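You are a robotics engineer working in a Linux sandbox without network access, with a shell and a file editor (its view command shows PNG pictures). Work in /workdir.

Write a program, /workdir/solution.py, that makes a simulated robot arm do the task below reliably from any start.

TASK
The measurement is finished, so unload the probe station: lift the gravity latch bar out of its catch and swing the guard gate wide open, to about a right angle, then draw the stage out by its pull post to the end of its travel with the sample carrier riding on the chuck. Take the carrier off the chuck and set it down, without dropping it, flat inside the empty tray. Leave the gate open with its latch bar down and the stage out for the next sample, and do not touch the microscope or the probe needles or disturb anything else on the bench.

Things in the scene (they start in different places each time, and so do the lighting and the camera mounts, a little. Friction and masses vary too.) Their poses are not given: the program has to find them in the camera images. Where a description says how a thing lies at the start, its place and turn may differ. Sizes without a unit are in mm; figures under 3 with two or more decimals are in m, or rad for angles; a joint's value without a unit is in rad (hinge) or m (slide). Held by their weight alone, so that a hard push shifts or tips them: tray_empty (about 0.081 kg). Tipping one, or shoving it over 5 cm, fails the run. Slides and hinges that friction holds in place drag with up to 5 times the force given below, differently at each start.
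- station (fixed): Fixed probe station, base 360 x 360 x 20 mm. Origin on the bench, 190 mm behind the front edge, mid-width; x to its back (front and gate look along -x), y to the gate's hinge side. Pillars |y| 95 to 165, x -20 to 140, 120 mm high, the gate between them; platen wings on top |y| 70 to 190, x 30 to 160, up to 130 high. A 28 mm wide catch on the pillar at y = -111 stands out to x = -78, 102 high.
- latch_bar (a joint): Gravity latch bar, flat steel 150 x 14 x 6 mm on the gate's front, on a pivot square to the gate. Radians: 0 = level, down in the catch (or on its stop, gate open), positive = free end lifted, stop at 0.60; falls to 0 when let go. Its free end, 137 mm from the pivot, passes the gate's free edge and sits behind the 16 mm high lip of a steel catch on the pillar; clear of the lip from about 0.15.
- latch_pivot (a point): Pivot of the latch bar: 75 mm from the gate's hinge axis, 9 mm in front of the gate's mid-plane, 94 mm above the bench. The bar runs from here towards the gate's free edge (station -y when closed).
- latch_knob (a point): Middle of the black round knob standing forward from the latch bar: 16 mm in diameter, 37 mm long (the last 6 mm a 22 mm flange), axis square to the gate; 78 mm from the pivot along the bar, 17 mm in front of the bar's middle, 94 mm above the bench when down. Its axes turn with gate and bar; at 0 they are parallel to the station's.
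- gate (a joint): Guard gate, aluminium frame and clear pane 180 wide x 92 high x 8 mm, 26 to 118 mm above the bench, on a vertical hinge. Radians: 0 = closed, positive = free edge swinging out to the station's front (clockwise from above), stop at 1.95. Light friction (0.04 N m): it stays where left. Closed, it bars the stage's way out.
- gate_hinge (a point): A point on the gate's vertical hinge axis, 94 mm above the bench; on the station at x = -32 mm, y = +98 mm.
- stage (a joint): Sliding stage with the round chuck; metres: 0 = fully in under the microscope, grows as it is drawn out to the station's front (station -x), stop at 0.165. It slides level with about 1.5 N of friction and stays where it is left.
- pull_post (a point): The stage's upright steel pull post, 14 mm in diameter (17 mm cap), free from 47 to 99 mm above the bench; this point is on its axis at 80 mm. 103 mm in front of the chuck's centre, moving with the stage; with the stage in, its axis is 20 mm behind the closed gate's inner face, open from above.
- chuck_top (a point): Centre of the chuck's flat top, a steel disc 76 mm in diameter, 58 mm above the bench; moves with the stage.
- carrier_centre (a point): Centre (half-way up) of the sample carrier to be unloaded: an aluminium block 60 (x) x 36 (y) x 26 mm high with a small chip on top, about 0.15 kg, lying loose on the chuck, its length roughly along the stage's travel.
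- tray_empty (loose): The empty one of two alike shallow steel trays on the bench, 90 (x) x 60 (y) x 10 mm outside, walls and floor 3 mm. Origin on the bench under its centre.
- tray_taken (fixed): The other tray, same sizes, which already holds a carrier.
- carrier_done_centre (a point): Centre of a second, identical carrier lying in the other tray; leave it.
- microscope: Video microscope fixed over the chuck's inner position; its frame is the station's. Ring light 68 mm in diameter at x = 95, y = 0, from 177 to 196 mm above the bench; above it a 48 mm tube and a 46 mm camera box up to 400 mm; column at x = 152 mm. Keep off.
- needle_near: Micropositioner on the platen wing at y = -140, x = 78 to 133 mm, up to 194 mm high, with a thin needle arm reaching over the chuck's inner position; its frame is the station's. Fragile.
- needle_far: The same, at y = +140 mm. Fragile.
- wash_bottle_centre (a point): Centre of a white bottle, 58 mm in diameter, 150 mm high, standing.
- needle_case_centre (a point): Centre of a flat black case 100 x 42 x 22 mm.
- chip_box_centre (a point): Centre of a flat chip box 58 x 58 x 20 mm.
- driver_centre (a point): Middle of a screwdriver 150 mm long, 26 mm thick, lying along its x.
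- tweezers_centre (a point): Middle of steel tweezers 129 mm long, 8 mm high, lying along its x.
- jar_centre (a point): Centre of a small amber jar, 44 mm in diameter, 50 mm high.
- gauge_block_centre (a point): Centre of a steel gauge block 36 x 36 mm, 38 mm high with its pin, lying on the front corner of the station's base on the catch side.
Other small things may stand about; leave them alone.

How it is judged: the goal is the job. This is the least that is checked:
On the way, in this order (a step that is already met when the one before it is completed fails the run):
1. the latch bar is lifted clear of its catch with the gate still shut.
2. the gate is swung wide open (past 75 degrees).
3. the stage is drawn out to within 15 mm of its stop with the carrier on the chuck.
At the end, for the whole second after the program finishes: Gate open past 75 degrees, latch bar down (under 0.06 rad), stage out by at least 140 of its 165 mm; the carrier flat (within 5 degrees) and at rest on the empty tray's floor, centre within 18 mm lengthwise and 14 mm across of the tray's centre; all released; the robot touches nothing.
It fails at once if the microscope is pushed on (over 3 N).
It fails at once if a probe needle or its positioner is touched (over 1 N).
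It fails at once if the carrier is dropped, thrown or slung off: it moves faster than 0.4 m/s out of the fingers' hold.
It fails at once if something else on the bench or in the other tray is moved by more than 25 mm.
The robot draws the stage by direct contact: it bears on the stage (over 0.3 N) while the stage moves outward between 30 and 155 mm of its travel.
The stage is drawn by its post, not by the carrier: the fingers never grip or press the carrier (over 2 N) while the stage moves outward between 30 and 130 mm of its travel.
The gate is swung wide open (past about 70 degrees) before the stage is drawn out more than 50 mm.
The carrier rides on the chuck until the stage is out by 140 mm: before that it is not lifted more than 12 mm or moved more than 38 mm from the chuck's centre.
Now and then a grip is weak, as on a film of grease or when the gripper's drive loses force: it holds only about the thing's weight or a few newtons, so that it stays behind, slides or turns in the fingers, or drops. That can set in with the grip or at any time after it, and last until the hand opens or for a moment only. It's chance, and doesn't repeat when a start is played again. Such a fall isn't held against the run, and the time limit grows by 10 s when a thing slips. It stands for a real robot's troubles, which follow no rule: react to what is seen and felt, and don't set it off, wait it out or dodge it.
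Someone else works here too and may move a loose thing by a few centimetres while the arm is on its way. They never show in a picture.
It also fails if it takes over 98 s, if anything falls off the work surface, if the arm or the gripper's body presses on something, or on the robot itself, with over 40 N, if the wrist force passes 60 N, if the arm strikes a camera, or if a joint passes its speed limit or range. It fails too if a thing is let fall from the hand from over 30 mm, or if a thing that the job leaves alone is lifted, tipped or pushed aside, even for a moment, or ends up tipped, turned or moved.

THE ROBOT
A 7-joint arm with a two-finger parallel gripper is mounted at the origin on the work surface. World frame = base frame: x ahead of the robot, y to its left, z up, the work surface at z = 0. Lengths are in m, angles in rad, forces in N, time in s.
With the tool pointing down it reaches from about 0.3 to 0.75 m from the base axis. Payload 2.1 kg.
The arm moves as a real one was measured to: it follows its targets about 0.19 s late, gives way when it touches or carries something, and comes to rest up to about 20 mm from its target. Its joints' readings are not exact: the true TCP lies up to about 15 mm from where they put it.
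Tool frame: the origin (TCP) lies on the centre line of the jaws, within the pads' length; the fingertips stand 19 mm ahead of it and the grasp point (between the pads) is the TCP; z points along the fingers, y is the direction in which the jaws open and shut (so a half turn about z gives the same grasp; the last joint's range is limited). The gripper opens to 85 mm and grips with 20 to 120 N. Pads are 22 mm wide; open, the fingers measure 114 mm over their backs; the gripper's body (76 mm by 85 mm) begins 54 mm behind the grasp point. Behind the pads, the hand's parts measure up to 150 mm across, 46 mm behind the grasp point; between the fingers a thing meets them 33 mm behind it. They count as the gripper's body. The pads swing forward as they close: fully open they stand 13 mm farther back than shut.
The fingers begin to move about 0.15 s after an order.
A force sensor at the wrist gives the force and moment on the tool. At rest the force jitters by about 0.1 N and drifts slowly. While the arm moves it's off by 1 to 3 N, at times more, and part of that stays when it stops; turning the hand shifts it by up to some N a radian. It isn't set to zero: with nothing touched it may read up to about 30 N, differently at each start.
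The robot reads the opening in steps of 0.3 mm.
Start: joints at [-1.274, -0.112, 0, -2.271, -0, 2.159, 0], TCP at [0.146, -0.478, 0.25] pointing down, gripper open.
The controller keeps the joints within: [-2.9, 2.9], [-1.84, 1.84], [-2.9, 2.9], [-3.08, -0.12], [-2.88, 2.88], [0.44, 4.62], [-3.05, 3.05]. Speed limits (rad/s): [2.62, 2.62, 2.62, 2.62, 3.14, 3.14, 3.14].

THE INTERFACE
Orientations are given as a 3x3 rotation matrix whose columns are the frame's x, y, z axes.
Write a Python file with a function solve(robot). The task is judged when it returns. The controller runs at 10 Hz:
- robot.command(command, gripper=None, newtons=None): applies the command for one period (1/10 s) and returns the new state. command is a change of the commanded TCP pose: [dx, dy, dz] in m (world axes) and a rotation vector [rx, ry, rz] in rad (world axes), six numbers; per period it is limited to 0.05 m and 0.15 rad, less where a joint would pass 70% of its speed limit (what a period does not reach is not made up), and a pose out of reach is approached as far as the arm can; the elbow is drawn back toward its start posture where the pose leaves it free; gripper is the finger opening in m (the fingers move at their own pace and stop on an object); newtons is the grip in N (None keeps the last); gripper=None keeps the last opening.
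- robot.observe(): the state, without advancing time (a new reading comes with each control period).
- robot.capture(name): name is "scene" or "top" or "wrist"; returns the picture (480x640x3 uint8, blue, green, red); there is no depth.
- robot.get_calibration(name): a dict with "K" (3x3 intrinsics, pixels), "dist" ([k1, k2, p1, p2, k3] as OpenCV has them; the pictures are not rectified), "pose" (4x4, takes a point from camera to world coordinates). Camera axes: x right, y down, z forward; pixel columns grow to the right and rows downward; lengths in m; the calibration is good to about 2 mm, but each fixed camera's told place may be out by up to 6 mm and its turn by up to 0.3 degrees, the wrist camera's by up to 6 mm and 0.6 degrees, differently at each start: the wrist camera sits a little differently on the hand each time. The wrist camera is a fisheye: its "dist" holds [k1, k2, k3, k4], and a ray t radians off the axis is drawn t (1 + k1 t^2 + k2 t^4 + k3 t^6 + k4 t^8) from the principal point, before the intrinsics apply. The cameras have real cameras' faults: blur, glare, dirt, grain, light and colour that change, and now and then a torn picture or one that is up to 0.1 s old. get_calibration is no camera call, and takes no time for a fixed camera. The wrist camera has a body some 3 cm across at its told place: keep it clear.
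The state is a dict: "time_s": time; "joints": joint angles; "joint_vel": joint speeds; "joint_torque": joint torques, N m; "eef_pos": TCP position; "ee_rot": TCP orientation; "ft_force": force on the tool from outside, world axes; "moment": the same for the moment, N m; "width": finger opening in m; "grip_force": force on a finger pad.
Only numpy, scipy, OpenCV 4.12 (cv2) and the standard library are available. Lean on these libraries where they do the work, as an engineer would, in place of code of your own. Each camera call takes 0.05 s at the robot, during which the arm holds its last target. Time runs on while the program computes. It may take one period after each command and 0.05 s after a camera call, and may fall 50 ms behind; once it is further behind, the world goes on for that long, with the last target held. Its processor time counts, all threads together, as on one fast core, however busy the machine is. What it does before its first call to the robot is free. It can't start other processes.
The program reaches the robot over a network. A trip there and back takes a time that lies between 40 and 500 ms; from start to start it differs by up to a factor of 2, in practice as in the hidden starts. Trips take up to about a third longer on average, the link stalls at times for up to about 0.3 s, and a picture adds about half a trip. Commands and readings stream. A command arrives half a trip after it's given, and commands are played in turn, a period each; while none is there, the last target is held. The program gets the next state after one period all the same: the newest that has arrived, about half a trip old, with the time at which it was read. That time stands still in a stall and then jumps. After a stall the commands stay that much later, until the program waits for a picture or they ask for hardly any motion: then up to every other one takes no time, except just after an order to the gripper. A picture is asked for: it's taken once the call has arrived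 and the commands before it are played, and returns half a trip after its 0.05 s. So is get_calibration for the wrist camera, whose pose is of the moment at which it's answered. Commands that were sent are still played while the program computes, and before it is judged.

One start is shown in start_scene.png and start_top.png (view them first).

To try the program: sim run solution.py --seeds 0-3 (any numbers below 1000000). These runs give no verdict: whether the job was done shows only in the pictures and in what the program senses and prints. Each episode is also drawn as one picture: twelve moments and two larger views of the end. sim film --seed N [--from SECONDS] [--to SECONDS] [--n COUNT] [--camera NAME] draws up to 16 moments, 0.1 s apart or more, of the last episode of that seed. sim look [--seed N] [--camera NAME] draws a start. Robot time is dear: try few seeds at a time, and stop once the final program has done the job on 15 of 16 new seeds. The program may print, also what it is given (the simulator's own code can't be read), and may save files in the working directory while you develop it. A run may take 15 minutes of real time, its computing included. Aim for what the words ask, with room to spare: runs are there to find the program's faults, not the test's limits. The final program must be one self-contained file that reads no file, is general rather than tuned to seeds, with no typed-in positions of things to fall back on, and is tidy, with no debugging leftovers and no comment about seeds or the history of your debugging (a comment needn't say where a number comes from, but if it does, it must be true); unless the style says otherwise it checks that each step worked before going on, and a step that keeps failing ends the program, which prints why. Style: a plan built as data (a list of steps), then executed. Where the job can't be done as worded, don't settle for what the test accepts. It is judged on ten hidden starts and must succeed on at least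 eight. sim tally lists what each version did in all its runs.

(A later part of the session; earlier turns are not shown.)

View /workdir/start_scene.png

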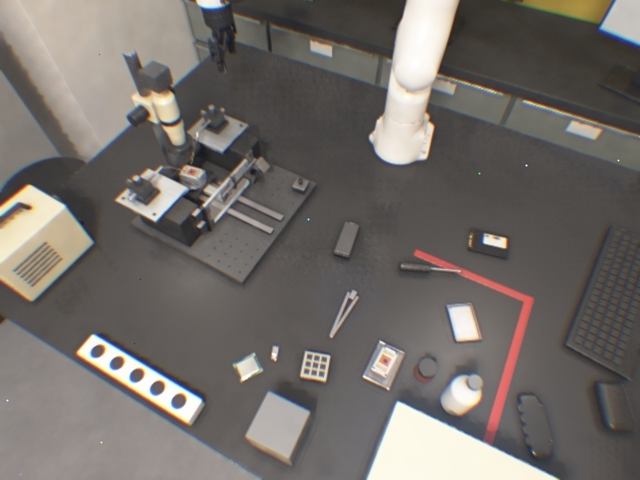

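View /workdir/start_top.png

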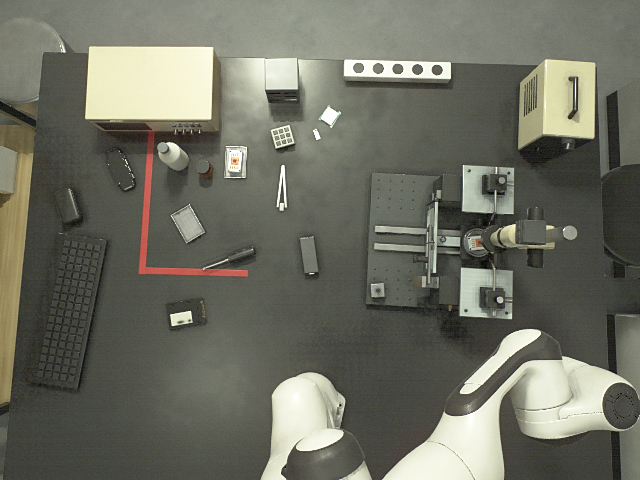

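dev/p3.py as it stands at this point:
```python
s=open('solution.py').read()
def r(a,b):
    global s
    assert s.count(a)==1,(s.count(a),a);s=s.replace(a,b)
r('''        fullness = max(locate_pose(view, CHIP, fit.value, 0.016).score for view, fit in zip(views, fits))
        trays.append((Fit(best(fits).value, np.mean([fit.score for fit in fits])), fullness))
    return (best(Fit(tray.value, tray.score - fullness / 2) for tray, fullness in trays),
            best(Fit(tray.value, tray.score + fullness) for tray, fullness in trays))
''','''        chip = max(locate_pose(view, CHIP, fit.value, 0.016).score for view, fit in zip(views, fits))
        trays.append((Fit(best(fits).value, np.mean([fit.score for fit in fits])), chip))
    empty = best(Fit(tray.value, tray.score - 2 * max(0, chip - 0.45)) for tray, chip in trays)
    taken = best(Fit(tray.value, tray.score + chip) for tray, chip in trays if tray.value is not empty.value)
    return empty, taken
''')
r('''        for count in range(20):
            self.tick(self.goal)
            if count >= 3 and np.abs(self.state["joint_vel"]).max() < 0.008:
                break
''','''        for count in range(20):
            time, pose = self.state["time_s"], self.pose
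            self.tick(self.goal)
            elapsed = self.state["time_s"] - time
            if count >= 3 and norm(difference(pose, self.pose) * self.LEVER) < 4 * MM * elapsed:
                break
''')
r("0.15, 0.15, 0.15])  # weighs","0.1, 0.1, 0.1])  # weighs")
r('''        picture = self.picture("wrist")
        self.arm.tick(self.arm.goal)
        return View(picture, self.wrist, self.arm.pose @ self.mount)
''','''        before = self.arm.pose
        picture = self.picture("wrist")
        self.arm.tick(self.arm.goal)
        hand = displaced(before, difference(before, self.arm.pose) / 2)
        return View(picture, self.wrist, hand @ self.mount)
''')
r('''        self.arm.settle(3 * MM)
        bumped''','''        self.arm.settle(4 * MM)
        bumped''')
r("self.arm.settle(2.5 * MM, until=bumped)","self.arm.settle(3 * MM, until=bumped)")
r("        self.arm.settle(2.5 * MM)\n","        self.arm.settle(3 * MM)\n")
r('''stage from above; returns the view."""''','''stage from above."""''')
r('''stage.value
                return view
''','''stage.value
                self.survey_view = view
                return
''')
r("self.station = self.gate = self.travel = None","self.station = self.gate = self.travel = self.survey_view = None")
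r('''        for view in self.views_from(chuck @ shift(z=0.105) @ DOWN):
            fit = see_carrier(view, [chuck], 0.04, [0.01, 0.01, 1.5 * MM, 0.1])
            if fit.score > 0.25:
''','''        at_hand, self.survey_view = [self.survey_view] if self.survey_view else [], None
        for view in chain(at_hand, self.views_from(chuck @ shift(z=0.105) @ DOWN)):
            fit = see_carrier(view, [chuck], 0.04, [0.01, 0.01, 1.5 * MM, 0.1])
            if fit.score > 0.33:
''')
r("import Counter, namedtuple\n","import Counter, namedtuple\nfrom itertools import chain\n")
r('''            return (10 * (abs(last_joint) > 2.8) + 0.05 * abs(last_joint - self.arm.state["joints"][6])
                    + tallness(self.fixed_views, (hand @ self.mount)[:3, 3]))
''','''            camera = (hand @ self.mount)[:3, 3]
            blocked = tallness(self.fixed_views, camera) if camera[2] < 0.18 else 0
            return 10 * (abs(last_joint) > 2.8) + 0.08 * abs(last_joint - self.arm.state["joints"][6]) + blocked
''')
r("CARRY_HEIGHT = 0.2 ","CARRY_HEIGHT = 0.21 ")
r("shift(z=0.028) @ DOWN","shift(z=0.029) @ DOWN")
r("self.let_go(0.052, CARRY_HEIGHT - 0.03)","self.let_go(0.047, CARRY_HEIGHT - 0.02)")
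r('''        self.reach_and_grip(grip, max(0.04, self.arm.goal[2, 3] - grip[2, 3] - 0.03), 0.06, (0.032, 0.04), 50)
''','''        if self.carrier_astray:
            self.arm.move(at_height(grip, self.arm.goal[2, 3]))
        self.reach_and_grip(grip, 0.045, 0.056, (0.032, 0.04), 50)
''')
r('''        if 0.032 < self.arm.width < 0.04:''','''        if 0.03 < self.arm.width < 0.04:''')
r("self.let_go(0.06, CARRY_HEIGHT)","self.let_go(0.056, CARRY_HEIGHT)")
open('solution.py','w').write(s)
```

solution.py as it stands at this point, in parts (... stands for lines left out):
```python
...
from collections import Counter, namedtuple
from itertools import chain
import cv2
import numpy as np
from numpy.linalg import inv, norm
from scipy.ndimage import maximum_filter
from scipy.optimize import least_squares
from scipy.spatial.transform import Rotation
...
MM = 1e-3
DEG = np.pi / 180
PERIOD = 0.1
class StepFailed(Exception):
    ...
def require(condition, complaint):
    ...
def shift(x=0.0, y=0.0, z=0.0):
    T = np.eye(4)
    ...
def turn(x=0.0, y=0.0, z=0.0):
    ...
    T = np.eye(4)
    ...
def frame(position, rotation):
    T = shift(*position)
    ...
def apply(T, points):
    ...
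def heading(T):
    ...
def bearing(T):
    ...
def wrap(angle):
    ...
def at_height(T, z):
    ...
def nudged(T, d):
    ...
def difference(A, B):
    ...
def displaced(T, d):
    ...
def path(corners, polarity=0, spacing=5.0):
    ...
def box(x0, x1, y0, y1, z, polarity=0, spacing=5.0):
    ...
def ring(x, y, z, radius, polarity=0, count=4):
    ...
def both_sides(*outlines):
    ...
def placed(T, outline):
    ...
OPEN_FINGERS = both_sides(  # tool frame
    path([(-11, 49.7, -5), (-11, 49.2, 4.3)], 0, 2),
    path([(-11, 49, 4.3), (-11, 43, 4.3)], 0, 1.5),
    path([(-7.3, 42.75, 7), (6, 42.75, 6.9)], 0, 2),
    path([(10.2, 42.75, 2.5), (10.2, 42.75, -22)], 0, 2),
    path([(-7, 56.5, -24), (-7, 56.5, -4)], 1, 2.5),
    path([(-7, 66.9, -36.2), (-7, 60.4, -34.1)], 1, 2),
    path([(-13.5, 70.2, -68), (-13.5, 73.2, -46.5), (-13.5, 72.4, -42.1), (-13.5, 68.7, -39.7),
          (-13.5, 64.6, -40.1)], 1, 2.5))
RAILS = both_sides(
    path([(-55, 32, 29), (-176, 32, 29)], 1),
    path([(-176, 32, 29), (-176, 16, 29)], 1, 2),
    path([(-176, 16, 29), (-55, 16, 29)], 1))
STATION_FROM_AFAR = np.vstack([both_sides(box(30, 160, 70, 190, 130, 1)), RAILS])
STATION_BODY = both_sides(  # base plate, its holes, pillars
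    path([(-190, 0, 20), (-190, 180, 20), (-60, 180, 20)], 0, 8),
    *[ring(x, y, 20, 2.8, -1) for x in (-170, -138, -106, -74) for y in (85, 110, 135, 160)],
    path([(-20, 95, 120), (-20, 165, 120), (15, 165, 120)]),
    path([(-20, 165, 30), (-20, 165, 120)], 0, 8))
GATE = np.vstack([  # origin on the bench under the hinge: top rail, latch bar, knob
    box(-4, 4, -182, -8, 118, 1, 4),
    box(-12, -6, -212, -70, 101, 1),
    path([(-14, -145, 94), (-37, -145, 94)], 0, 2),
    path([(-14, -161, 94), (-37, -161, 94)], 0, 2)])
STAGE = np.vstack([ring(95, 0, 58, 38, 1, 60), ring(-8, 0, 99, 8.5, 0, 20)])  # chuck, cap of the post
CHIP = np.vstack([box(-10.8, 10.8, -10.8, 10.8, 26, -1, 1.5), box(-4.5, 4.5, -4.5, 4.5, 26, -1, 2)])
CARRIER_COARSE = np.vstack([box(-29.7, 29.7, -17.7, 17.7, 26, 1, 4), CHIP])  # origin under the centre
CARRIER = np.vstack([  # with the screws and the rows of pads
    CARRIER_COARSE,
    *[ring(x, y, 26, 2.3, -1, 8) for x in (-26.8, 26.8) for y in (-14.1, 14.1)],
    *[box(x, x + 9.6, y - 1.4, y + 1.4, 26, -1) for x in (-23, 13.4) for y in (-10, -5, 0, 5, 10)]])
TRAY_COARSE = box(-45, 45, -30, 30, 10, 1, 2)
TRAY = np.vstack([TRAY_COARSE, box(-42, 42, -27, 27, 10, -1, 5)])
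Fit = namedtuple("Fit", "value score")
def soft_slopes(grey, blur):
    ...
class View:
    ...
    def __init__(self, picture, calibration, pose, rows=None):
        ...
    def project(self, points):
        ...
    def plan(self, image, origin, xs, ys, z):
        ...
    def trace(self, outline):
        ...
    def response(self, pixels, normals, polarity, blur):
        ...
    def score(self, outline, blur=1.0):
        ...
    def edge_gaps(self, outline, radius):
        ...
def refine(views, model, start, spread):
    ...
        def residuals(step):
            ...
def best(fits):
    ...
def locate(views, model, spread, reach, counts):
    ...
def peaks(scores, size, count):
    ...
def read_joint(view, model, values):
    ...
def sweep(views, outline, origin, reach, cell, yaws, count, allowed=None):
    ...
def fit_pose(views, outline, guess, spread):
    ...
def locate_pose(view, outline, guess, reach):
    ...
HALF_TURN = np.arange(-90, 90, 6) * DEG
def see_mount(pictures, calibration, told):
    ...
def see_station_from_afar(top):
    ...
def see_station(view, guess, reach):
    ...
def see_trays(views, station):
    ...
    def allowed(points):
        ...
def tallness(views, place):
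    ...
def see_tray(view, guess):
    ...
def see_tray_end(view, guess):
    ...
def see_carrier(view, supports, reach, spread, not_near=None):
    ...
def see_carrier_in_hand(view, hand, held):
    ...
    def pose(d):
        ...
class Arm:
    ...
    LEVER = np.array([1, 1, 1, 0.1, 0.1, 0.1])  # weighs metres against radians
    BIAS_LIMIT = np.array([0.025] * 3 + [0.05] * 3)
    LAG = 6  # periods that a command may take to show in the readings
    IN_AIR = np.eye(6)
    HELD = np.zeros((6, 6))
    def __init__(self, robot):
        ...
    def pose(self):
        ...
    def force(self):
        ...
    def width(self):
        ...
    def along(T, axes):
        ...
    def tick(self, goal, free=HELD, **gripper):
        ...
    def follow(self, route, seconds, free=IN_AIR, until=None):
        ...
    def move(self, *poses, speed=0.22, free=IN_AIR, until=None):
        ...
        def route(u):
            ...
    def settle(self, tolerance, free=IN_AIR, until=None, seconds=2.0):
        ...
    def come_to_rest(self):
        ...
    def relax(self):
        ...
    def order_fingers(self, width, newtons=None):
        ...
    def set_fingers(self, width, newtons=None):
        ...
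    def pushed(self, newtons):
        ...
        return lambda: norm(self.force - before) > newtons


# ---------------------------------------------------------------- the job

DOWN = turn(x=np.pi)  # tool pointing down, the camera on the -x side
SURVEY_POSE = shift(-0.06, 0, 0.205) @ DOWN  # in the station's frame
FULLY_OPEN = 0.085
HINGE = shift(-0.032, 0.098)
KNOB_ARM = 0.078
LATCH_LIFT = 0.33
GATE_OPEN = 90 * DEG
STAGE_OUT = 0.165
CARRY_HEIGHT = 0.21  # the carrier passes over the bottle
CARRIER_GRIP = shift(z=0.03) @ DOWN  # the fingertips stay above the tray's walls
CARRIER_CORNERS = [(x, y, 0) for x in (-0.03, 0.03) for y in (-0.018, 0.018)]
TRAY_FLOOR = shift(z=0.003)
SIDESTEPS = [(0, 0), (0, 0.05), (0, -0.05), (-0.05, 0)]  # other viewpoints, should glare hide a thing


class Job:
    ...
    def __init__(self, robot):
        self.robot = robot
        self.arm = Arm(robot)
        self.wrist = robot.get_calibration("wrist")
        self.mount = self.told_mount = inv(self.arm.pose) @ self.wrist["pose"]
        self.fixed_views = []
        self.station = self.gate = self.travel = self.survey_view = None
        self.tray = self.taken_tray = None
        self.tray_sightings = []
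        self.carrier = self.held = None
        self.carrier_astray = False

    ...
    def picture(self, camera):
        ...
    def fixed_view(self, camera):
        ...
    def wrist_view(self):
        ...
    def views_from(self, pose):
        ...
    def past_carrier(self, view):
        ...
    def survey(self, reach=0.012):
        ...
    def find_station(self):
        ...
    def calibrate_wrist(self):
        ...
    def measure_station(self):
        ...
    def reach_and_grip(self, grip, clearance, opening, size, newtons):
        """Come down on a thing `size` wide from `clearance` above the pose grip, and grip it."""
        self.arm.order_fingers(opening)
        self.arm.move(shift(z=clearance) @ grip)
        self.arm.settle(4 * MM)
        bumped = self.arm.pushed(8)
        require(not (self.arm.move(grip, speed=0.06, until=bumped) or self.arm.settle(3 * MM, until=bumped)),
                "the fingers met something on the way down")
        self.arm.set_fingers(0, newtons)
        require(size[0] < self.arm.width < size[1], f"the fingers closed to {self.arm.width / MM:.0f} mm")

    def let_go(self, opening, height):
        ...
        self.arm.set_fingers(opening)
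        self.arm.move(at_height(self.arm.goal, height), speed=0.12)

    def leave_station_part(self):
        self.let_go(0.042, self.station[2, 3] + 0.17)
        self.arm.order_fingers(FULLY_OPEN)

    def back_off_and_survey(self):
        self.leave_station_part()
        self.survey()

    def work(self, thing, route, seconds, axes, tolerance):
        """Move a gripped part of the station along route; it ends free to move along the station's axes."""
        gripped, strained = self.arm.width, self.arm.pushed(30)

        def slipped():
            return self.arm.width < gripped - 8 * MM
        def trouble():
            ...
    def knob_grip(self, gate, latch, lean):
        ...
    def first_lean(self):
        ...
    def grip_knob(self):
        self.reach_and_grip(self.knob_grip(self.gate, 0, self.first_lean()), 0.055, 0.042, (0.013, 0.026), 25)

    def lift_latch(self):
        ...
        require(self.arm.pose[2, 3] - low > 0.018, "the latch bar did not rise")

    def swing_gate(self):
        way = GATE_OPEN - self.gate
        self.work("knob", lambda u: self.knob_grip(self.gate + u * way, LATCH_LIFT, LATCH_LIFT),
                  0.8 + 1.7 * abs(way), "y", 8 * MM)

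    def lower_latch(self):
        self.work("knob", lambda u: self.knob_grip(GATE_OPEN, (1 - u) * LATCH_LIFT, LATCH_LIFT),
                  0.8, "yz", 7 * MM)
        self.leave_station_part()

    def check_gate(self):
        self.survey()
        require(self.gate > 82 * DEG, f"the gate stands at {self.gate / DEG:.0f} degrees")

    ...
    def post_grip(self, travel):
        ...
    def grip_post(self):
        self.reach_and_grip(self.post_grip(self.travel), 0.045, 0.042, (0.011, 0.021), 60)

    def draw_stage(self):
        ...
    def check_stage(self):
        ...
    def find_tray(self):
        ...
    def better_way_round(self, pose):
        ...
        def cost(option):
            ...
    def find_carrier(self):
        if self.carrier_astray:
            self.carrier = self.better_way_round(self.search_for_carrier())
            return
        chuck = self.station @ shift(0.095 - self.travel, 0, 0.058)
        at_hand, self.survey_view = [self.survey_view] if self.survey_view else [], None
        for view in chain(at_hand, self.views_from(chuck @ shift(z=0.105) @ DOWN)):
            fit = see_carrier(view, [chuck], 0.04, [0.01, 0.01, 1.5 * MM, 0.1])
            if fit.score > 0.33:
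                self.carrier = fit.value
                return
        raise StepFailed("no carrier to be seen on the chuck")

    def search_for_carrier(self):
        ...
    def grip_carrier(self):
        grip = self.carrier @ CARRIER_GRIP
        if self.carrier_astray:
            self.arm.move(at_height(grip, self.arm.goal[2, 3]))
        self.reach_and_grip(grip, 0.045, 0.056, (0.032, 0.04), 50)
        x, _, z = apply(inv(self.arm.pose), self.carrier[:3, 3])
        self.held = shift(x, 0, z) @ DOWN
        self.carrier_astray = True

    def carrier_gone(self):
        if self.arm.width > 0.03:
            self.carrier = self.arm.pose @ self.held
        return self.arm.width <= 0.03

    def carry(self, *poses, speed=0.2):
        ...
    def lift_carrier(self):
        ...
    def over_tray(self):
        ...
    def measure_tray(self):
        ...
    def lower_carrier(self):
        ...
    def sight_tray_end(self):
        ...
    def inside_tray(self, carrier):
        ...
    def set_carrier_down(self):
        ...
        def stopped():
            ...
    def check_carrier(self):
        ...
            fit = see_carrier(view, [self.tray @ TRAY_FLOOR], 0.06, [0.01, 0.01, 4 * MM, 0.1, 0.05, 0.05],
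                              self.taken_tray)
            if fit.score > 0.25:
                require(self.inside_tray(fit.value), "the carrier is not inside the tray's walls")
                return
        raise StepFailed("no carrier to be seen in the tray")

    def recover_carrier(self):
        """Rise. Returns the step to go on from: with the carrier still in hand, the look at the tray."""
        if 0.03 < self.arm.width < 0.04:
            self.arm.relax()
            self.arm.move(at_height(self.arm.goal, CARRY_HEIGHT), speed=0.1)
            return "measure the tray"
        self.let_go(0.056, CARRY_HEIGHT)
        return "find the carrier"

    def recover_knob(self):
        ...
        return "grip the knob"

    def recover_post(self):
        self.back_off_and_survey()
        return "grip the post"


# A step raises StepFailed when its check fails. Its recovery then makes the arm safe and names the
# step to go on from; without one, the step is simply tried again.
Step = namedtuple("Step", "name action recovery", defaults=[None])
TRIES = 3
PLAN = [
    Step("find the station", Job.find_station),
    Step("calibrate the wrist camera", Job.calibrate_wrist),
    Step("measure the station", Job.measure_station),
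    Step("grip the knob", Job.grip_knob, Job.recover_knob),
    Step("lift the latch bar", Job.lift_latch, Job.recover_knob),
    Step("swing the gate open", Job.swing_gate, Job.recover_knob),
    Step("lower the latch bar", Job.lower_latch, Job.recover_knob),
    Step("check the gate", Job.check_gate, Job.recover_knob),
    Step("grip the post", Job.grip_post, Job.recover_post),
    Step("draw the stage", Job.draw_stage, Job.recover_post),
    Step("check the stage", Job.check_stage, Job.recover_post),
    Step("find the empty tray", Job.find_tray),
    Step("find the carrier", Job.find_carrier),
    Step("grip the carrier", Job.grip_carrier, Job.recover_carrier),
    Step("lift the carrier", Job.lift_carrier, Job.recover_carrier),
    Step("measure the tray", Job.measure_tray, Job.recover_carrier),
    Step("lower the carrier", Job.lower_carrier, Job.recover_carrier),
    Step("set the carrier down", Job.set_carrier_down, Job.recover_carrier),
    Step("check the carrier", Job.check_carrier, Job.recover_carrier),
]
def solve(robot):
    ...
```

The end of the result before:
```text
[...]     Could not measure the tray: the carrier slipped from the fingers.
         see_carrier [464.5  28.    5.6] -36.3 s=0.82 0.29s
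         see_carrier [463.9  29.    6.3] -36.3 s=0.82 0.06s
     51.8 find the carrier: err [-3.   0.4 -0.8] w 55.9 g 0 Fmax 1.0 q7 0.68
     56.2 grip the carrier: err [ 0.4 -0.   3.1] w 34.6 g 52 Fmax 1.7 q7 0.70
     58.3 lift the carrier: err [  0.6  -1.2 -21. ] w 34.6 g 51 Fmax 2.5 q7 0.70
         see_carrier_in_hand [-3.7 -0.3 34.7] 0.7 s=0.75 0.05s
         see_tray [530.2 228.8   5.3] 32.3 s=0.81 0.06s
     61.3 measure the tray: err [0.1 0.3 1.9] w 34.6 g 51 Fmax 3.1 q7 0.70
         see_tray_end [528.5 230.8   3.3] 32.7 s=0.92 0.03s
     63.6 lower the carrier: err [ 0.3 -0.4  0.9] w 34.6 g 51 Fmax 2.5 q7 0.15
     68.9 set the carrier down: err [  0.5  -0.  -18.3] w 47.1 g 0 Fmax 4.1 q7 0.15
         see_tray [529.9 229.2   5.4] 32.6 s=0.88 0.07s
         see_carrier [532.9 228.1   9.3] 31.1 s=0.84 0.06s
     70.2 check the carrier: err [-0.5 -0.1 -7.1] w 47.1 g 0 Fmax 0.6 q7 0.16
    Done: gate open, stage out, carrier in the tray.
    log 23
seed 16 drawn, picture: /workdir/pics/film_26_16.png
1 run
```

```bash
cd /workdir; cat > dev/p5.py <<'E'
s=open('solution.py').read()
def r(a,b):
    global s
    assert s.count(a)==1,(s.count(a),a);s=s.replace(a,b)
r("GATE_OPEN = 90 * DEG","GATE_OPEN = 88 * DEG  # lowering the latch bar takes it a little further")
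r("shift(z=0.03) @ DOWN","shift(z=0.029) @ DOWN")
r('''    def lower_latch(self):
''','''    def lower_latch(self):
        """The hand keeps its lean, for the last joint's sake; the round knob turns between the pads."""
        high = self.arm.pose[2, 3]
''')
r('''                  0.8, "yz", 7 * MM)
''','''                  0.8, "yz", 7 * MM)
        require(high - self.arm.pose[2, 3] > 8 * MM, "the latch bar does not come down")
''')
r('''    def back_off_and_survey(self):
        self.leave_station_part()
        self.survey()

''','')
a=s.index('    def recover_carrier');b=s.index('# A step raises')
s=s[:a]+'''    # ---- recoveries: each makes the arm safe and names the step to go on from

    def recover_knob(self):
        self.leave_station_part()
        self.survey()
        return "grip the knob"

    def recover_post(self):
        self.leave_station_part()
        self.survey()
        return "grip the post"

    def recover_carrier(self):
        if CARRIER_WIDTH[0] < self.arm.width < CARRIER_WIDTH[1]:
            self.arm.relax()
            self.arm.move(at_height(self.arm.goal, CARRY_HEIGHT), speed=0.1)
            return "measure the tray"
        self.let_go(CARRIER_OPENING, CARRY_HEIGHT)
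        return "find the carrier"


'''+s[b:]
r('''# A step raises StepFailed when its check fails. Its recovery then makes the arm safe and names the
# step to go on from; without one, the step is simply tried again.''','''# A step raises StepFailed when its check fails. Without a recovery it is simply tried again.''')
r("0.045, 0.056, (0.032, 0.04), 50)","0.045, CARRIER_OPENING, CARRIER_WIDTH, 50)")
r('''        if self.arm.width > 0.03:
            self.carrier = self.arm.pose @ self.held
        return self.arm.width <= 0.03
''','''        """Whether the fingers have lost the carrier; until then, keeps track of where it is."""
        gone = self.arm.width < CARRIER_WIDTH[0]
        if not gone:
            self.carrier = self.arm.pose @ self.held
        return gone
''')
r("FULLY_OPEN = 0.085\n","FULLY_OPEN = 0.085\nPART_OPENING = 0.042  # for knob and post; the fingers stay clear of the catch\nCARRIER_OPENING = 0.056\nKNOB_WIDTH, POST_WIDTH, CARRIER_WIDTH = (0.012, 0.026), (0.010, 0.021), (0.031, 0.040)  # when gripped\n")
r("0.055, 0.042, (0.013, 0.026), 25)","0.055, PART_OPENING, KNOB_WIDTH, 25)")
r("0.045, 0.042, (0.011, 0.021), 60)","0.045, PART_OPENING, POST_WIDTH, 60)")
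r("self.let_go(0.042,","self.let_go(PART_OPENING,")
r('''        self.reach_and_grip(self.knob_grip(self.gate, 0, self.first_lean()), ''','''        grip = self.knob_grip(self.gate, 0, self.first_lean())
        self.reach_and_grip(grip, ''')
r('''        """Come down on a thing `size` wide from `clearance` above the pose grip, and grip it."""''','''        """Come down to the pose grip from clearance above it, and close to a width in the range size."""''')
r('''        self.carrier = self.held = None
        self.carrier_astray = False
''','''        self.carrier = self.held = None  # its pose in the world, and in the tool frame
        self.carrier_astray = False  # once gripped, it may be anywhere when it is next looked for
''')
r('''        at_hand, self.survey_view = [self.survey_view] if self.survey_view else [], None
''','''        at_hand = [self.survey_view] if self.survey_view else []
        self.survey_view = None  # a second try looks afresh
''')
open('solution.py','w').write(s)
E
python3 dev/p5.py; python3 -m pyflakes solution.py 2>/dev/null; awk 'length>112' solution.py; sed -n '/- moving/,$p' solution.py
```

```text
        self.carry(at_height(self.over_tray(), CARRY_HEIGHT - 0.01), shift(z=0.06) @ self.over_tray(), speed=0.12)
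# ---------------------------------------------------------------- moving

class Arm:
    """Follows a goal pose, and learns the bias that makes up for the arm's friction and sag."""

    LEVER = np.array([1, 1, 1, 0.1, 0.1, 0.1])  # weighs metres against radians
    BIAS_LIMIT = np.array([0.025] * 3 + [0.05] * 3)
    LAG = 6  # periods that a command may take to show in the readings
    IN_AIR = np.eye(6)
    HELD = np.zeros((6, 6))

    def __init__(self, robot):
        self.robot = robot
        self.state = robot.observe()
        self.goal = self.sent = self.pose
        self.bias = self.error = np.zeros(6)
        self.recent = [self.goal]
        self.fresh = True  # whether the last period brought a new reading

    @property
    def pose(self):
        return frame(self.state["eef_pos"], self.state["ee_rot"])

    @property
    def force(self):
        return np.array(self.state["ft_force"])

    @property
    def width(self):
        return self.state["width"]

    @staticmethod
    def along(T, axes):
        """Freedom to move along the named axes of the frame T alone."""
        directions = np.pad(T[:3, ["xyz".index(axis) for axis in axes]], ((0, 3), (0, 0)))
        return directions @ directions.T

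    def tick(self, goal, free=HELD, **gripper):
        """One period. In the free directions, a PI loop steers the arm back onto its recent path."""
        self.goal = goal
        self.recent = self.recent[-self.LAG:] + [goal]
        if free.any() and self.fresh:
            pose = self.pose
            errors = np.array([difference(pose, past) for past in self.recent])
            errors = np.linspace(errors[:-1], errors[1:], 12).reshape(-1, 6)
            nearest = errors[norm(errors * self.LEVER, axis=1).argmin()]
            self.error = np.clip(free @ nearest, -self.BIAS_LIMIT / 2, self.BIAS_LIMIT / 2)
            self.bias = np.clip(self.bias + 0.16 * self.error, -self.BIAS_LIMIT, self.BIAS_LIMIT)
        target = displaced(goal, self.bias + 0.6 * self.error)
        state = self.robot.command(difference(self.sent, target), **gripper)
        self.fresh = state["time_s"] > self.state["time_s"]
        self.state, self.sent = state, target

    def follow(self, route, seconds, free=IN_AIR, until=None):
        """Run smoothly along route(0..1). Returns whether until() cut it short."""
        for u in np.linspace(0, 1, int(seconds / PERIOD) + 2)[1:]:
            self.tick(route(u * u * (3 - 2 * u)), free)
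            if until and until():
                return True
        return False

    def move(self, *poses, speed=0.22, free=IN_AIR, until=None):
        """Go through the poses in straight lines, turning the way that the last joint allows."""
        legs = []
        for start, end in zip((self.goal, *poses), poses):
            spin = wrap(heading(end) - heading(start))
            last_joint = self.state["joints"][6] + bearing(end) - bearing(start) - spin
            if abs(last_joint) > 3.4:
                spin += np.sign(last_joint) * 2 * np.pi
            legs.append((start, spin, difference(displaced(start, [0, 0, 0, 0, 0, spin]), end)))
        times = np.cumsum([0] + [max(norm(d[:3]) / speed, (abs(spin) + norm(d[3:])) / 0.9, 0.01)
                                 for _, spin, d in legs])

        def route(u):
            place = np.interp(u * times[-1], times, range(len(times)))
            index = min(int(place), len(legs) - 1)
            start, spin, d = legs[index]
            part = place - index
            return displaced(displaced(start, [0, 0, 0, 0, 0, part * spin]), part * d)

        return self.follow(route, times[-1] + 0.3, free, until)

    def settle(self, tolerance, free=IN_AIR, until=None, seconds=2.0):
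        """Stay until the goal is reached in the free directions. Returns whether until() cut it short."""
        for _ in range(int(seconds / PERIOD)):
            before = self.pose
            self.tick(self.goal, free)
            if until and until():
                return True
            error = difference(self.pose, self.goal)
            coming = error - 4 * difference(before, self.pose)
            if self.fresh and all(norm(free @ e * self.LEVER) < tolerance for e in (error, coming)):
                break
        return False

    def come_to_rest(self):
        for count in range(20):
            before = self.pose
            self.tick(self.goal)
            if count >= 3 and self.fresh and norm(difference(before, self.pose) * self.LEVER) < 0.4 * MM:
                break

    def relax(self):
        """Stop pushing: stay where the hand is."""
        self.bias = self.error = np.zeros(6)
        self.recent = [self.pose]
        self.tick(self.pose)

    def order_fingers(self, width, newtons=None):
        self.tick(self.goal, gripper=width, newtons=newtons)

    def set_fingers(self, width, newtons=None):
        """Move the fingers and wait until they have stopped."""
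        self.order_fingers(width, newtons)
        readings = {}
        for count in range(25):
            self.tick(self.goal)
            readings[self.state["time_s"]] = self.width
            if count >= 4 and len(readings) >= 5 and np.ptp(list(readings.values())[-3:]) < 0.5 * MM:
                break

    def pushed(self, newtons):
        """A test for the force having changed by newtons from what it is now."""
        before = self.force
        return lambda: norm(self.force - before) > newtons


# ---------------------------------------------------------------- the job

DOWN = turn(x=np.pi)  # tool pointing down, the camera on the -x side
SURVEY_POSE = shift(-0.06, 0, 0.205) @ DOWN  # in the station's frame
FULLY_OPEN = 0.085
PART_OPENING = 0.042  # for knob and post; the fingers stay clear of the catch
CARRIER_OPENING = 0.056
KNOB_WIDTH, POST_WIDTH, CARRIER_WIDTH = (0.012, 0.026), (0.010, 0.021), (0.031, 0.040)  # when gripped
HINGE = shift(-0.032, 0.098)
KNOB_ARM = 0.078
LATCH_LIFT = 0.33
GATE_OPEN = 88 * DEG  # lowering the latch bar takes it a little further
STAGE_OUT = 0.165
CARRY_HEIGHT = 0.21  # the carrier passes over the bottle
CARRIER_GRIP = shift(z=0.029) @ DOWN  # the fingertips stay above the tray's walls
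CARRIER_CORNERS = [(x, y, 0) for x in (-0.03, 0.03) for y in (-0.018, 0.018)]
TRAY_FLOOR = shift(z=0.003)
SIDESTEPS = [(0, 0), (0, 0.05), (0, -0.05), (-0.05, 0)]  # other viewpoints, should glare hide a thing


class Job:
    """What is known of the scene, and the steps that act on it."""

    def __init__(self, robot):
        self.robot = robot
        self.arm = Arm(robot)
        self.wrist = robot.get_calibration("wrist")
        self.mount = self.told_mount = inv(self.arm.pose) @ self.wrist["pose"]
        self.fixed_views = []
        self.station = self.gate = self.travel = self.survey_view = None
        self.tray = self.taken_tray = None
        self.tray_sightings = []
        self.carrier = self.held = None  # its pose in the world, and in the tool frame
        self.carrier_astray = False  # once gripped, it may be anywhere when it is next looked for

    # ---- looking

    def picture(self, camera):
        """The median of three pictures, which removes a torn one and some grain."""
        a, b, c = (self.robot.capture(camera) for _ in range(3))
        return np.maximum(np.minimum(a, b), np.minimum(np.maximum(a, b), c))

    def fixed_view(self, camera):
        calibration = self.robot.get_calibration(camera)
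        return View(self.picture(camera), calibration, calibration["pose"])

    def wrist_view(self):
        self.arm.come_to_rest()
        before = self.arm.pose
        picture = self.picture("wrist")
        self.arm.tick(self.arm.goal)
        hand = displaced(before, difference(before, self.arm.pose) / 2)
        return View(picture, self.wrist, hand @ self.mount)

    def views_from(self, pose):
        """Wrist views from pose and then, if more are wanted, from beside it."""
        for x, y in SIDESTEPS:
            self.arm.move(pose @ shift(x, y))
            yield self.wrist_view()

    def past_carrier(self, view):
        """The part of a wrist view that the carrier in the hand leaves free."""
        rows = view.project(apply(self.arm.pose @ self.held, CARRIER_CORNERS))[:, 1].min()
        return View(view.picture, view.calibration, view.pose, int(rows) - 4)

    def survey(self, reach=0.012):
        """Measure the station, its gate and its stage from above."""
        for view in self.views_from(self.station @ SURVEY_POSE):
            station = see_station(view, self.station, reach)
            gate = read_joint(view, lambda a: placed(station.value @ HINGE @ turn(z=-a), GATE),
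                              np.arange(0, 1.96, 0.015))
            stage = read_joint(view, lambda s: placed(station.value @ shift(x=-s), STAGE),
                               np.arange(0, STAGE_OUT + 0.003, 0.002))
            if station.score > 0.25 and gate.score > 0.12 and stage.score > 0.15:
                self.station, self.gate, self.travel = station.value, gate.value, stage.value
                self.survey_view = view
                return
        raise StepFailed("the wrist camera cannot make out the station")

    def find_station(self):
        fit = see_station_from_afar(self.fixed_view("top"))
        require(fit.score > 0.35, "the top camera shows no station")
        self.station = fit.value

    def calibrate_wrist(self):
        """Sight the fingers against two backgrounds, before and after going round the microscope."""
        first = self.picture("wrist")
        self.arm.move(self.station @ shift(-0.08, -0.19, 0.27) @ DOWN, self.station @ SURVEY_POSE)
        fit = see_mount([first, self.picture("wrist")], self.wrist, self.told_mount)
        require(fit.score > 0.15, "the wrist camera cannot make out the fingers")
        self.mount = fit.value

    def measure_station(self):
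        self.survey(reach=0.028)

    # ---- gripping

    def reach_and_grip(self, grip, clearance, opening, size, newtons):
        """Come down to the pose grip from clearance above it, and close to a width in the range size."""
        self.arm.order_fingers(opening)
        self.arm.move(shift(z=clearance) @ grip)
        self.arm.settle(4 * MM)
        bumped = self.arm.pushed(8)
        require(not (self.arm.move(grip, speed=0.06, until=bumped) or self.arm.settle(3 * MM, until=bumped)),
                "the fingers met something on the way down")
        self.arm.set_fingers(0, newtons)
        require(size[0] < self.arm.width < size[1], f"the fingers closed to {self.arm.width / MM:.0f} mm")

    def let_go(self, opening, height):
        self.arm.relax()
        self.arm.set_fingers(opening)
        self.arm.move(at_height(self.arm.goal, height), speed=0.12)

    def leave_station_part(self):
        self.let_go(PART_OPENING, self.station[2, 3] + 0.17)
        self.arm.order_fingers(FULLY_OPEN)

    def work(self, thing, route, seconds, axes, tolerance):
        """Move a gripped part of the station along route; it ends free to move along the station's axes."""
        gripped, strained = self.arm.width, self.arm.pushed(30)

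        def slipped():
            return self.arm.width < gripped - 8 * MM

        def trouble():
            return slipped() or strained()

        if not self.arm.follow(route, seconds, Arm.HELD, trouble):
            self.arm.settle(tolerance, Arm.along(self.station, axes), trouble, seconds=1.5)
        require(not slipped(), f"the {thing} slipped from the fingers")
        require(not strained(), f"the {thing} resists")

    # ---- the gate

    def knob_grip(self, gate, latch, lean):
        """The hand on the knob's flange, leaning towards the hinge by lean."""
        knob = shift(-0.04, -0.075 - KNOB_ARM * np.cos(latch), 0.094 + KNOB_ARM * np.sin(latch))
        return self.station @ HINGE @ turn(z=-gate) @ knob @ turn(x=-lean) @ shift(z=0.003) @ DOWN

    def first_lean(self):
        """Leaning keeps the last joint within its range where the gate is already far open."""
        return LATCH_LIFT * np.clip(self.gate / GATE_OPEN, 0, 1)

    def grip_knob(self):
        grip = self.knob_grip(self.gate, 0, self.first_lean())
        self.reach_and_grip(grip, 0.055, PART_OPENING, KNOB_WIDTH, 25)

    def lift_latch(self):
        low, lean = self.arm.pose[2, 3], self.first_lean()
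        self.work("knob", lambda u: self.knob_grip(self.gate, u * LATCH_LIFT, lean + u * (LATCH_LIFT - lean)),
                  1.2, "z", 4 * MM)
        require(self.arm.pose[2, 3] - low > 0.018, "the latch bar did not rise")

    def swing_gate(self):
        way = GATE_OPEN - self.gate
        self.work("knob", lambda u: self.knob_grip(self.gate + u * way, LATCH_LIFT, LATCH_LIFT),
                  0.8 + 1.7 * abs(way), "y", 8 * MM)

    def lower_latch(self):
        """The hand keeps its lean, for the last joint's sake; the round knob turns between the pads."""
        high = self.arm.pose[2, 3]
        self.work("knob", lambda u: self.knob_grip(GATE_OPEN, (1 - u) * LATCH_LIFT, LATCH_LIFT),
                  0.8, "yz", 7 * MM)
        require(high - self.arm.pose[2, 3] > 8 * MM, "the latch bar does not come down")
        self.leave_station_part()

    def check_gate(self):
        self.survey()
        require(self.gate > 82 * DEG, f"the gate stands at {self.gate / DEG:.0f} degrees")

    # ---- the stage

    def post_grip(self, travel):
        """The hand on the post, leaning away from the microscope."""
        return self.station @ shift(-0.008 - travel, 0, 0.092) @ turn(y=-12 * DEG) @ DOWN

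    def grip_post(self):
        self.reach_and_grip(self.post_grip(self.travel), 0.045, PART_OPENING, POST_WIDTH, 60)

    def draw_stage(self):
        way = STAGE_OUT + 2 * MM - self.travel
        self.work("post", lambda u: self.post_grip(self.travel + u * way), 0.8 + way / 0.075, "x", 3 * MM)
        self.leave_station_part()

    def check_stage(self):
        self.survey()
        require(self.travel > STAGE_OUT - 6 * MM, f"the stage is out by {self.travel / MM:.0f} mm")

    # ---- the carrier

    def find_tray(self):
        self.fixed_views = [self.fixed_view("top"), self.fixed_view("scene")]
        empty, taken = see_trays(self.fixed_views, self.station)
        require(empty.score > 0.35, "the fixed cameras show no empty tray")
        self.tray, self.taken_tray = at_height(empty.value, self.station[2, 3]), taken.value

    def better_way_round(self, pose):
        """pose, or pose turned half round: within the last joint's range, the camera clear of tall things."""
        def cost(option):
            hand = option @ CARRIER_GRIP
            last_joint = wrap(bearing(hand) - heading(hand))
            camera = (hand @ self.mount)[:3, 3]
            blocked = tallness(self.fixed_views, camera) if camera[2] < 0.18 else 0
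            return 10 * (abs(last_joint) > 2.8) + 0.08 * abs(last_joint - self.arm.state["joints"][6]) + blocked

        return min(pose, pose @ turn(z=np.pi), key=cost)

    def find_carrier(self):
        if self.carrier_astray:
            self.carrier = self.better_way_round(self.search_for_carrier())
            return
        chuck = self.station @ shift(0.095 - self.travel, 0, 0.058)
        at_hand = [self.survey_view] if self.survey_view else []
        self.survey_view = None  # a second try looks afresh
        for view in chain(at_hand, self.views_from(chuck @ shift(z=0.105) @ DOWN)):
            fit = see_carrier(view, [chuck], 0.04, [0.01, 0.01, 1.5 * MM, 0.1])
            if fit.score > 0.33:
                self.carrier = fit.value
                return
        raise StepFailed("no carrier to be seen on the chuck")

    def search_for_carrier(self):
        """Look for the carrier round the place where it left the hand, then measure it from nearer."""
        spread = [0.01, 0.01, 0.012, 0.1, 0.05, 0.05]
        last_seen = shift(*self.carrier[:2, 3], self.station[2, 3]) @ turn(z=heading(self.arm.goal))
        supports = [last_seen @ shift(z=z) for z in (0, 0.025, 0.058)]
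        for view in self.views_from(last_seen @ shift(z=0.22) @ DOWN):
            fit = see_carrier(view, supports, 0.14, spread, self.taken_tray)
            if fit.score > 0.25:
                break
        else:
            raise StepFailed("the carrier is nowhere to be seen lying chip up")
        rough = shift(*fit.value[:3, 3]) @ turn(z=heading(self.better_way_round(fit.value)))
        for view in self.views_from(at_height(rough @ DOWN, CARRY_HEIGHT - 0.02)):
            fit = see_carrier(view, [rough], 0.03, spread)
            if fit.score > 0.25:
                return shift(*fit.value[:3, 3]) @ turn(z=heading(fit.value))
        raise StepFailed("the carrier cannot be made out from nearer")

    def grip_carrier(self):
        grip = self.carrier @ CARRIER_GRIP
        if self.carrier_astray:
            self.arm.move(at_height(grip, self.arm.goal[2, 3]))
        self.reach_and_grip(grip, 0.045, CARRIER_OPENING, CARRIER_WIDTH, 50)
        x, _, z = apply(inv(self.arm.pose), self.carrier[:3, 3])
        self.held = shift(x, 0, z) @ DOWN
        self.carrier_astray = True

    def carrier_gone(self):
        """Whether the fingers have lost the carrier; until then, keeps track of where it is."""
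        gone = self.arm.width < CARRIER_WIDTH[0]
        if not gone:
            self.carrier = self.arm.pose @ self.held
        return gone

    def carry(self, *poses, speed=0.2):
        require(not self.arm.move(*poses, speed=speed, until=self.carrier_gone),
                "the carrier slipped from the fingers")

    def lift_carrier(self):
        self.carry(at_height(self.arm.goal, CARRY_HEIGHT), speed=0.1)

    def over_tray(self):
        """The hand's pose with the carrier on the tray's floor."""
        return self.tray @ TRAY_FLOOR @ inv(self.held)

    def measure_tray(self):
        """Carry the carrier over the tray, and see where the tray is now and how the carrier hangs."""
        if not self.tray_sightings:
            self.tray = self.better_way_round(self.tray)
        viewpoint = at_height(self.tray @ shift(x=0.04) @ DOWN, CARRY_HEIGHT)
        for x, y in SIDESTEPS:
            self.carry(viewpoint @ shift(-x, 1.6 * y))
            view = self.wrist_view()
            require(not self.carrier_gone(), "the carrier slipped from the fingers")
            in_hand = see_carrier_in_hand(view, self.arm.pose, self.held)
            if in_hand.score > 0.45:
                self.held = in_hand.value
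            fit = see_tray(self.past_carrier(view), self.tray)
            if fit.score > 0.3:
                self.tray = fit.value
                self.tray_sightings.append(fit.value[:2, 3])
                return
        raise StepFailed("the wrist camera cannot make out the tray")

    def lower_carrier(self):
        """Come down to just over the tray, and see that it is still there."""
        self.carry(at_height(self.over_tray(), CARRY_HEIGHT - 0.01), shift(z=0.06) @ self.over_tray(), speed=0.12)
        self.sight_tray_end()

    def sight_tray_end(self):
        """Correct the tray's pose from close by. Where glare hides it, two like sightings from above do."""
        view = self.wrist_view()
        require(not self.carrier_gone(), "the carrier slipped from the fingers")
        fit = see_tray_end(self.past_carrier(view), self.tray)
        if fit.score > 0.2:
            self.tray = fit.value
        else:
            sightings = self.tray_sightings
            require(len(sightings) > 1 and norm(sightings[-1] - sightings[-2]) < 5 * MM,
                    "the tray is not where it was")

    def inside_tray(self, carrier):
        corners = apply(inv(self.tray) @ carrier, CARRIER_CORNERS)
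        return (np.abs(corners[:, :2]) < (0.044, 0.029)).all()

    def set_carrier_down(self):
        floor = self.over_tray()
        self.carry(shift(z=0.022) @ floor, speed=0.08)
        self.arm.settle(3 * MM)
        before = self.arm.force[2]

        def stopped():
            return self.arm.force[2] - before > 3.5 or self.carrier_gone()

        sideways = np.diag([1.0, 1, 0, 1, 1, 1])
        touched = self.arm.move(shift(z=-0.014) @ floor, speed=0.02, free=sideways, until=stopped)
        if not touched:
            self.arm.settle(0, Arm.HELD, stopped, seconds=0.6)
        require(not self.carrier_gone(), "the carrier slipped from the fingers")
        self.arm.relax()
        if self.arm.pose[2, 3] - floor[2, 3] > 4 * MM:
            self.sight_tray_end()
            require(self.inside_tray(self.arm.pose @ self.held), "the carrier stands on the tray's wall")
        self.let_go(0.047, CARRY_HEIGHT - 0.02)

    def check_carrier(self):
        for view in self.views_from(self.arm.goal):
            tray = see_tray(view, self.tray)
            if tray.score > 0.3:
                self.tray = tray.value
            fit = see_carrier(view, [self.tray @ TRAY_FLOOR], 0.06, [0.01, 0.01, 4 * MM, 0.1, 0.05, 0.05],
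                              self.taken_tray)
            if fit.score > 0.25:
                require(self.inside_tray(fit.value), "the carrier is not inside the tray's walls")
                return
        raise StepFailed("no carrier to be seen in the tray")

    # ---- recoveries: each makes the arm safe and names the step to go on from

    def recover_knob(self):
        self.leave_station_part()
        self.survey()
        return "grip the knob"

    def recover_post(self):
        self.leave_station_part()
        self.survey()
        return "grip the post"

    def recover_carrier(self):
        if CARRIER_WIDTH[0] < self.arm.width < CARRIER_WIDTH[1]:
            self.arm.relax()
            self.arm.move(at_height(self.arm.goal, CARRY_HEIGHT), speed=0.1)
            return "measure the tray"
        self.let_go(CARRIER_OPENING, CARRY_HEIGHT)
        return "find the carrier"


# A step raises StepFailed when its check fails. Without a recovery it is simply tried again.
Step = namedtuple("Step", "name action recovery", defaults=[None])
TRIES = 3
PLAN = [
    Step("find the station", Job.find_station),
    Step("calibrate the wrist camera", Job.calibrate_wrist),
    Step("measure the station", Job.measure_station),
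    Step("grip the knob", Job.grip_knob, Job.recover_knob),
    Step("lift the latch bar", Job.lift_latch, Job.recover_knob),
    Step("swing the gate open", Job.swing_gate, Job.recover_knob),
    Step("lower the latch bar", Job.lower_latch, Job.recover_knob),
    Step("check the gate", Job.check_gate, Job.recover_knob),
    Step("grip the post", Job.grip_post, Job.recover_post),
    Step("draw the stage", Job.draw_stage, Job.recover_post),
    Step("check the stage", Job.check_stage, Job.recover_post),
    Step("find the empty tray", Job.find_tray),
    Step("find the carrier", Job.find_carrier),
    Step("grip the carrier", Job.grip_carrier, Job.recover_carrier),
    Step("lift the carrier", Job.lift_carrier, Job.recover_carrier),
    Step("measure the tray", Job.measure_tray, Job.recover_carrier),
    Step("lower the carrier", Job.lower_carrier, Job.recover_carrier),
    Step("set the carrier down", Job.set_carrier_down, Job.recover_carrier),
    Step("check the carrier", Job.check_carrier, Job.recover_carrier),
]


def solve(robot):
    job = Job(robot)
    names = [step.name for step in PLAN]
    failures = Counter()
    index = 0
    while index < len(PLAN):
        step = PLAN[index]
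        try:
            step.action(job)
            index += 1
        except StepFailed as reason:
            failures[step.name] += 1
            print(f"Could not {step.name}: {reason}.")
            try:
                if step.recovery:
                    index = names.index(step.recovery(job))
                require(failures[step.name] < TRIES, f"'{step.name}' failed {TRIES} times")
            except StepFailed as why:
                print(f"Giving up: {why}.")
                return
    print("Done: gate open, stage out, carrier in the tray.")
```

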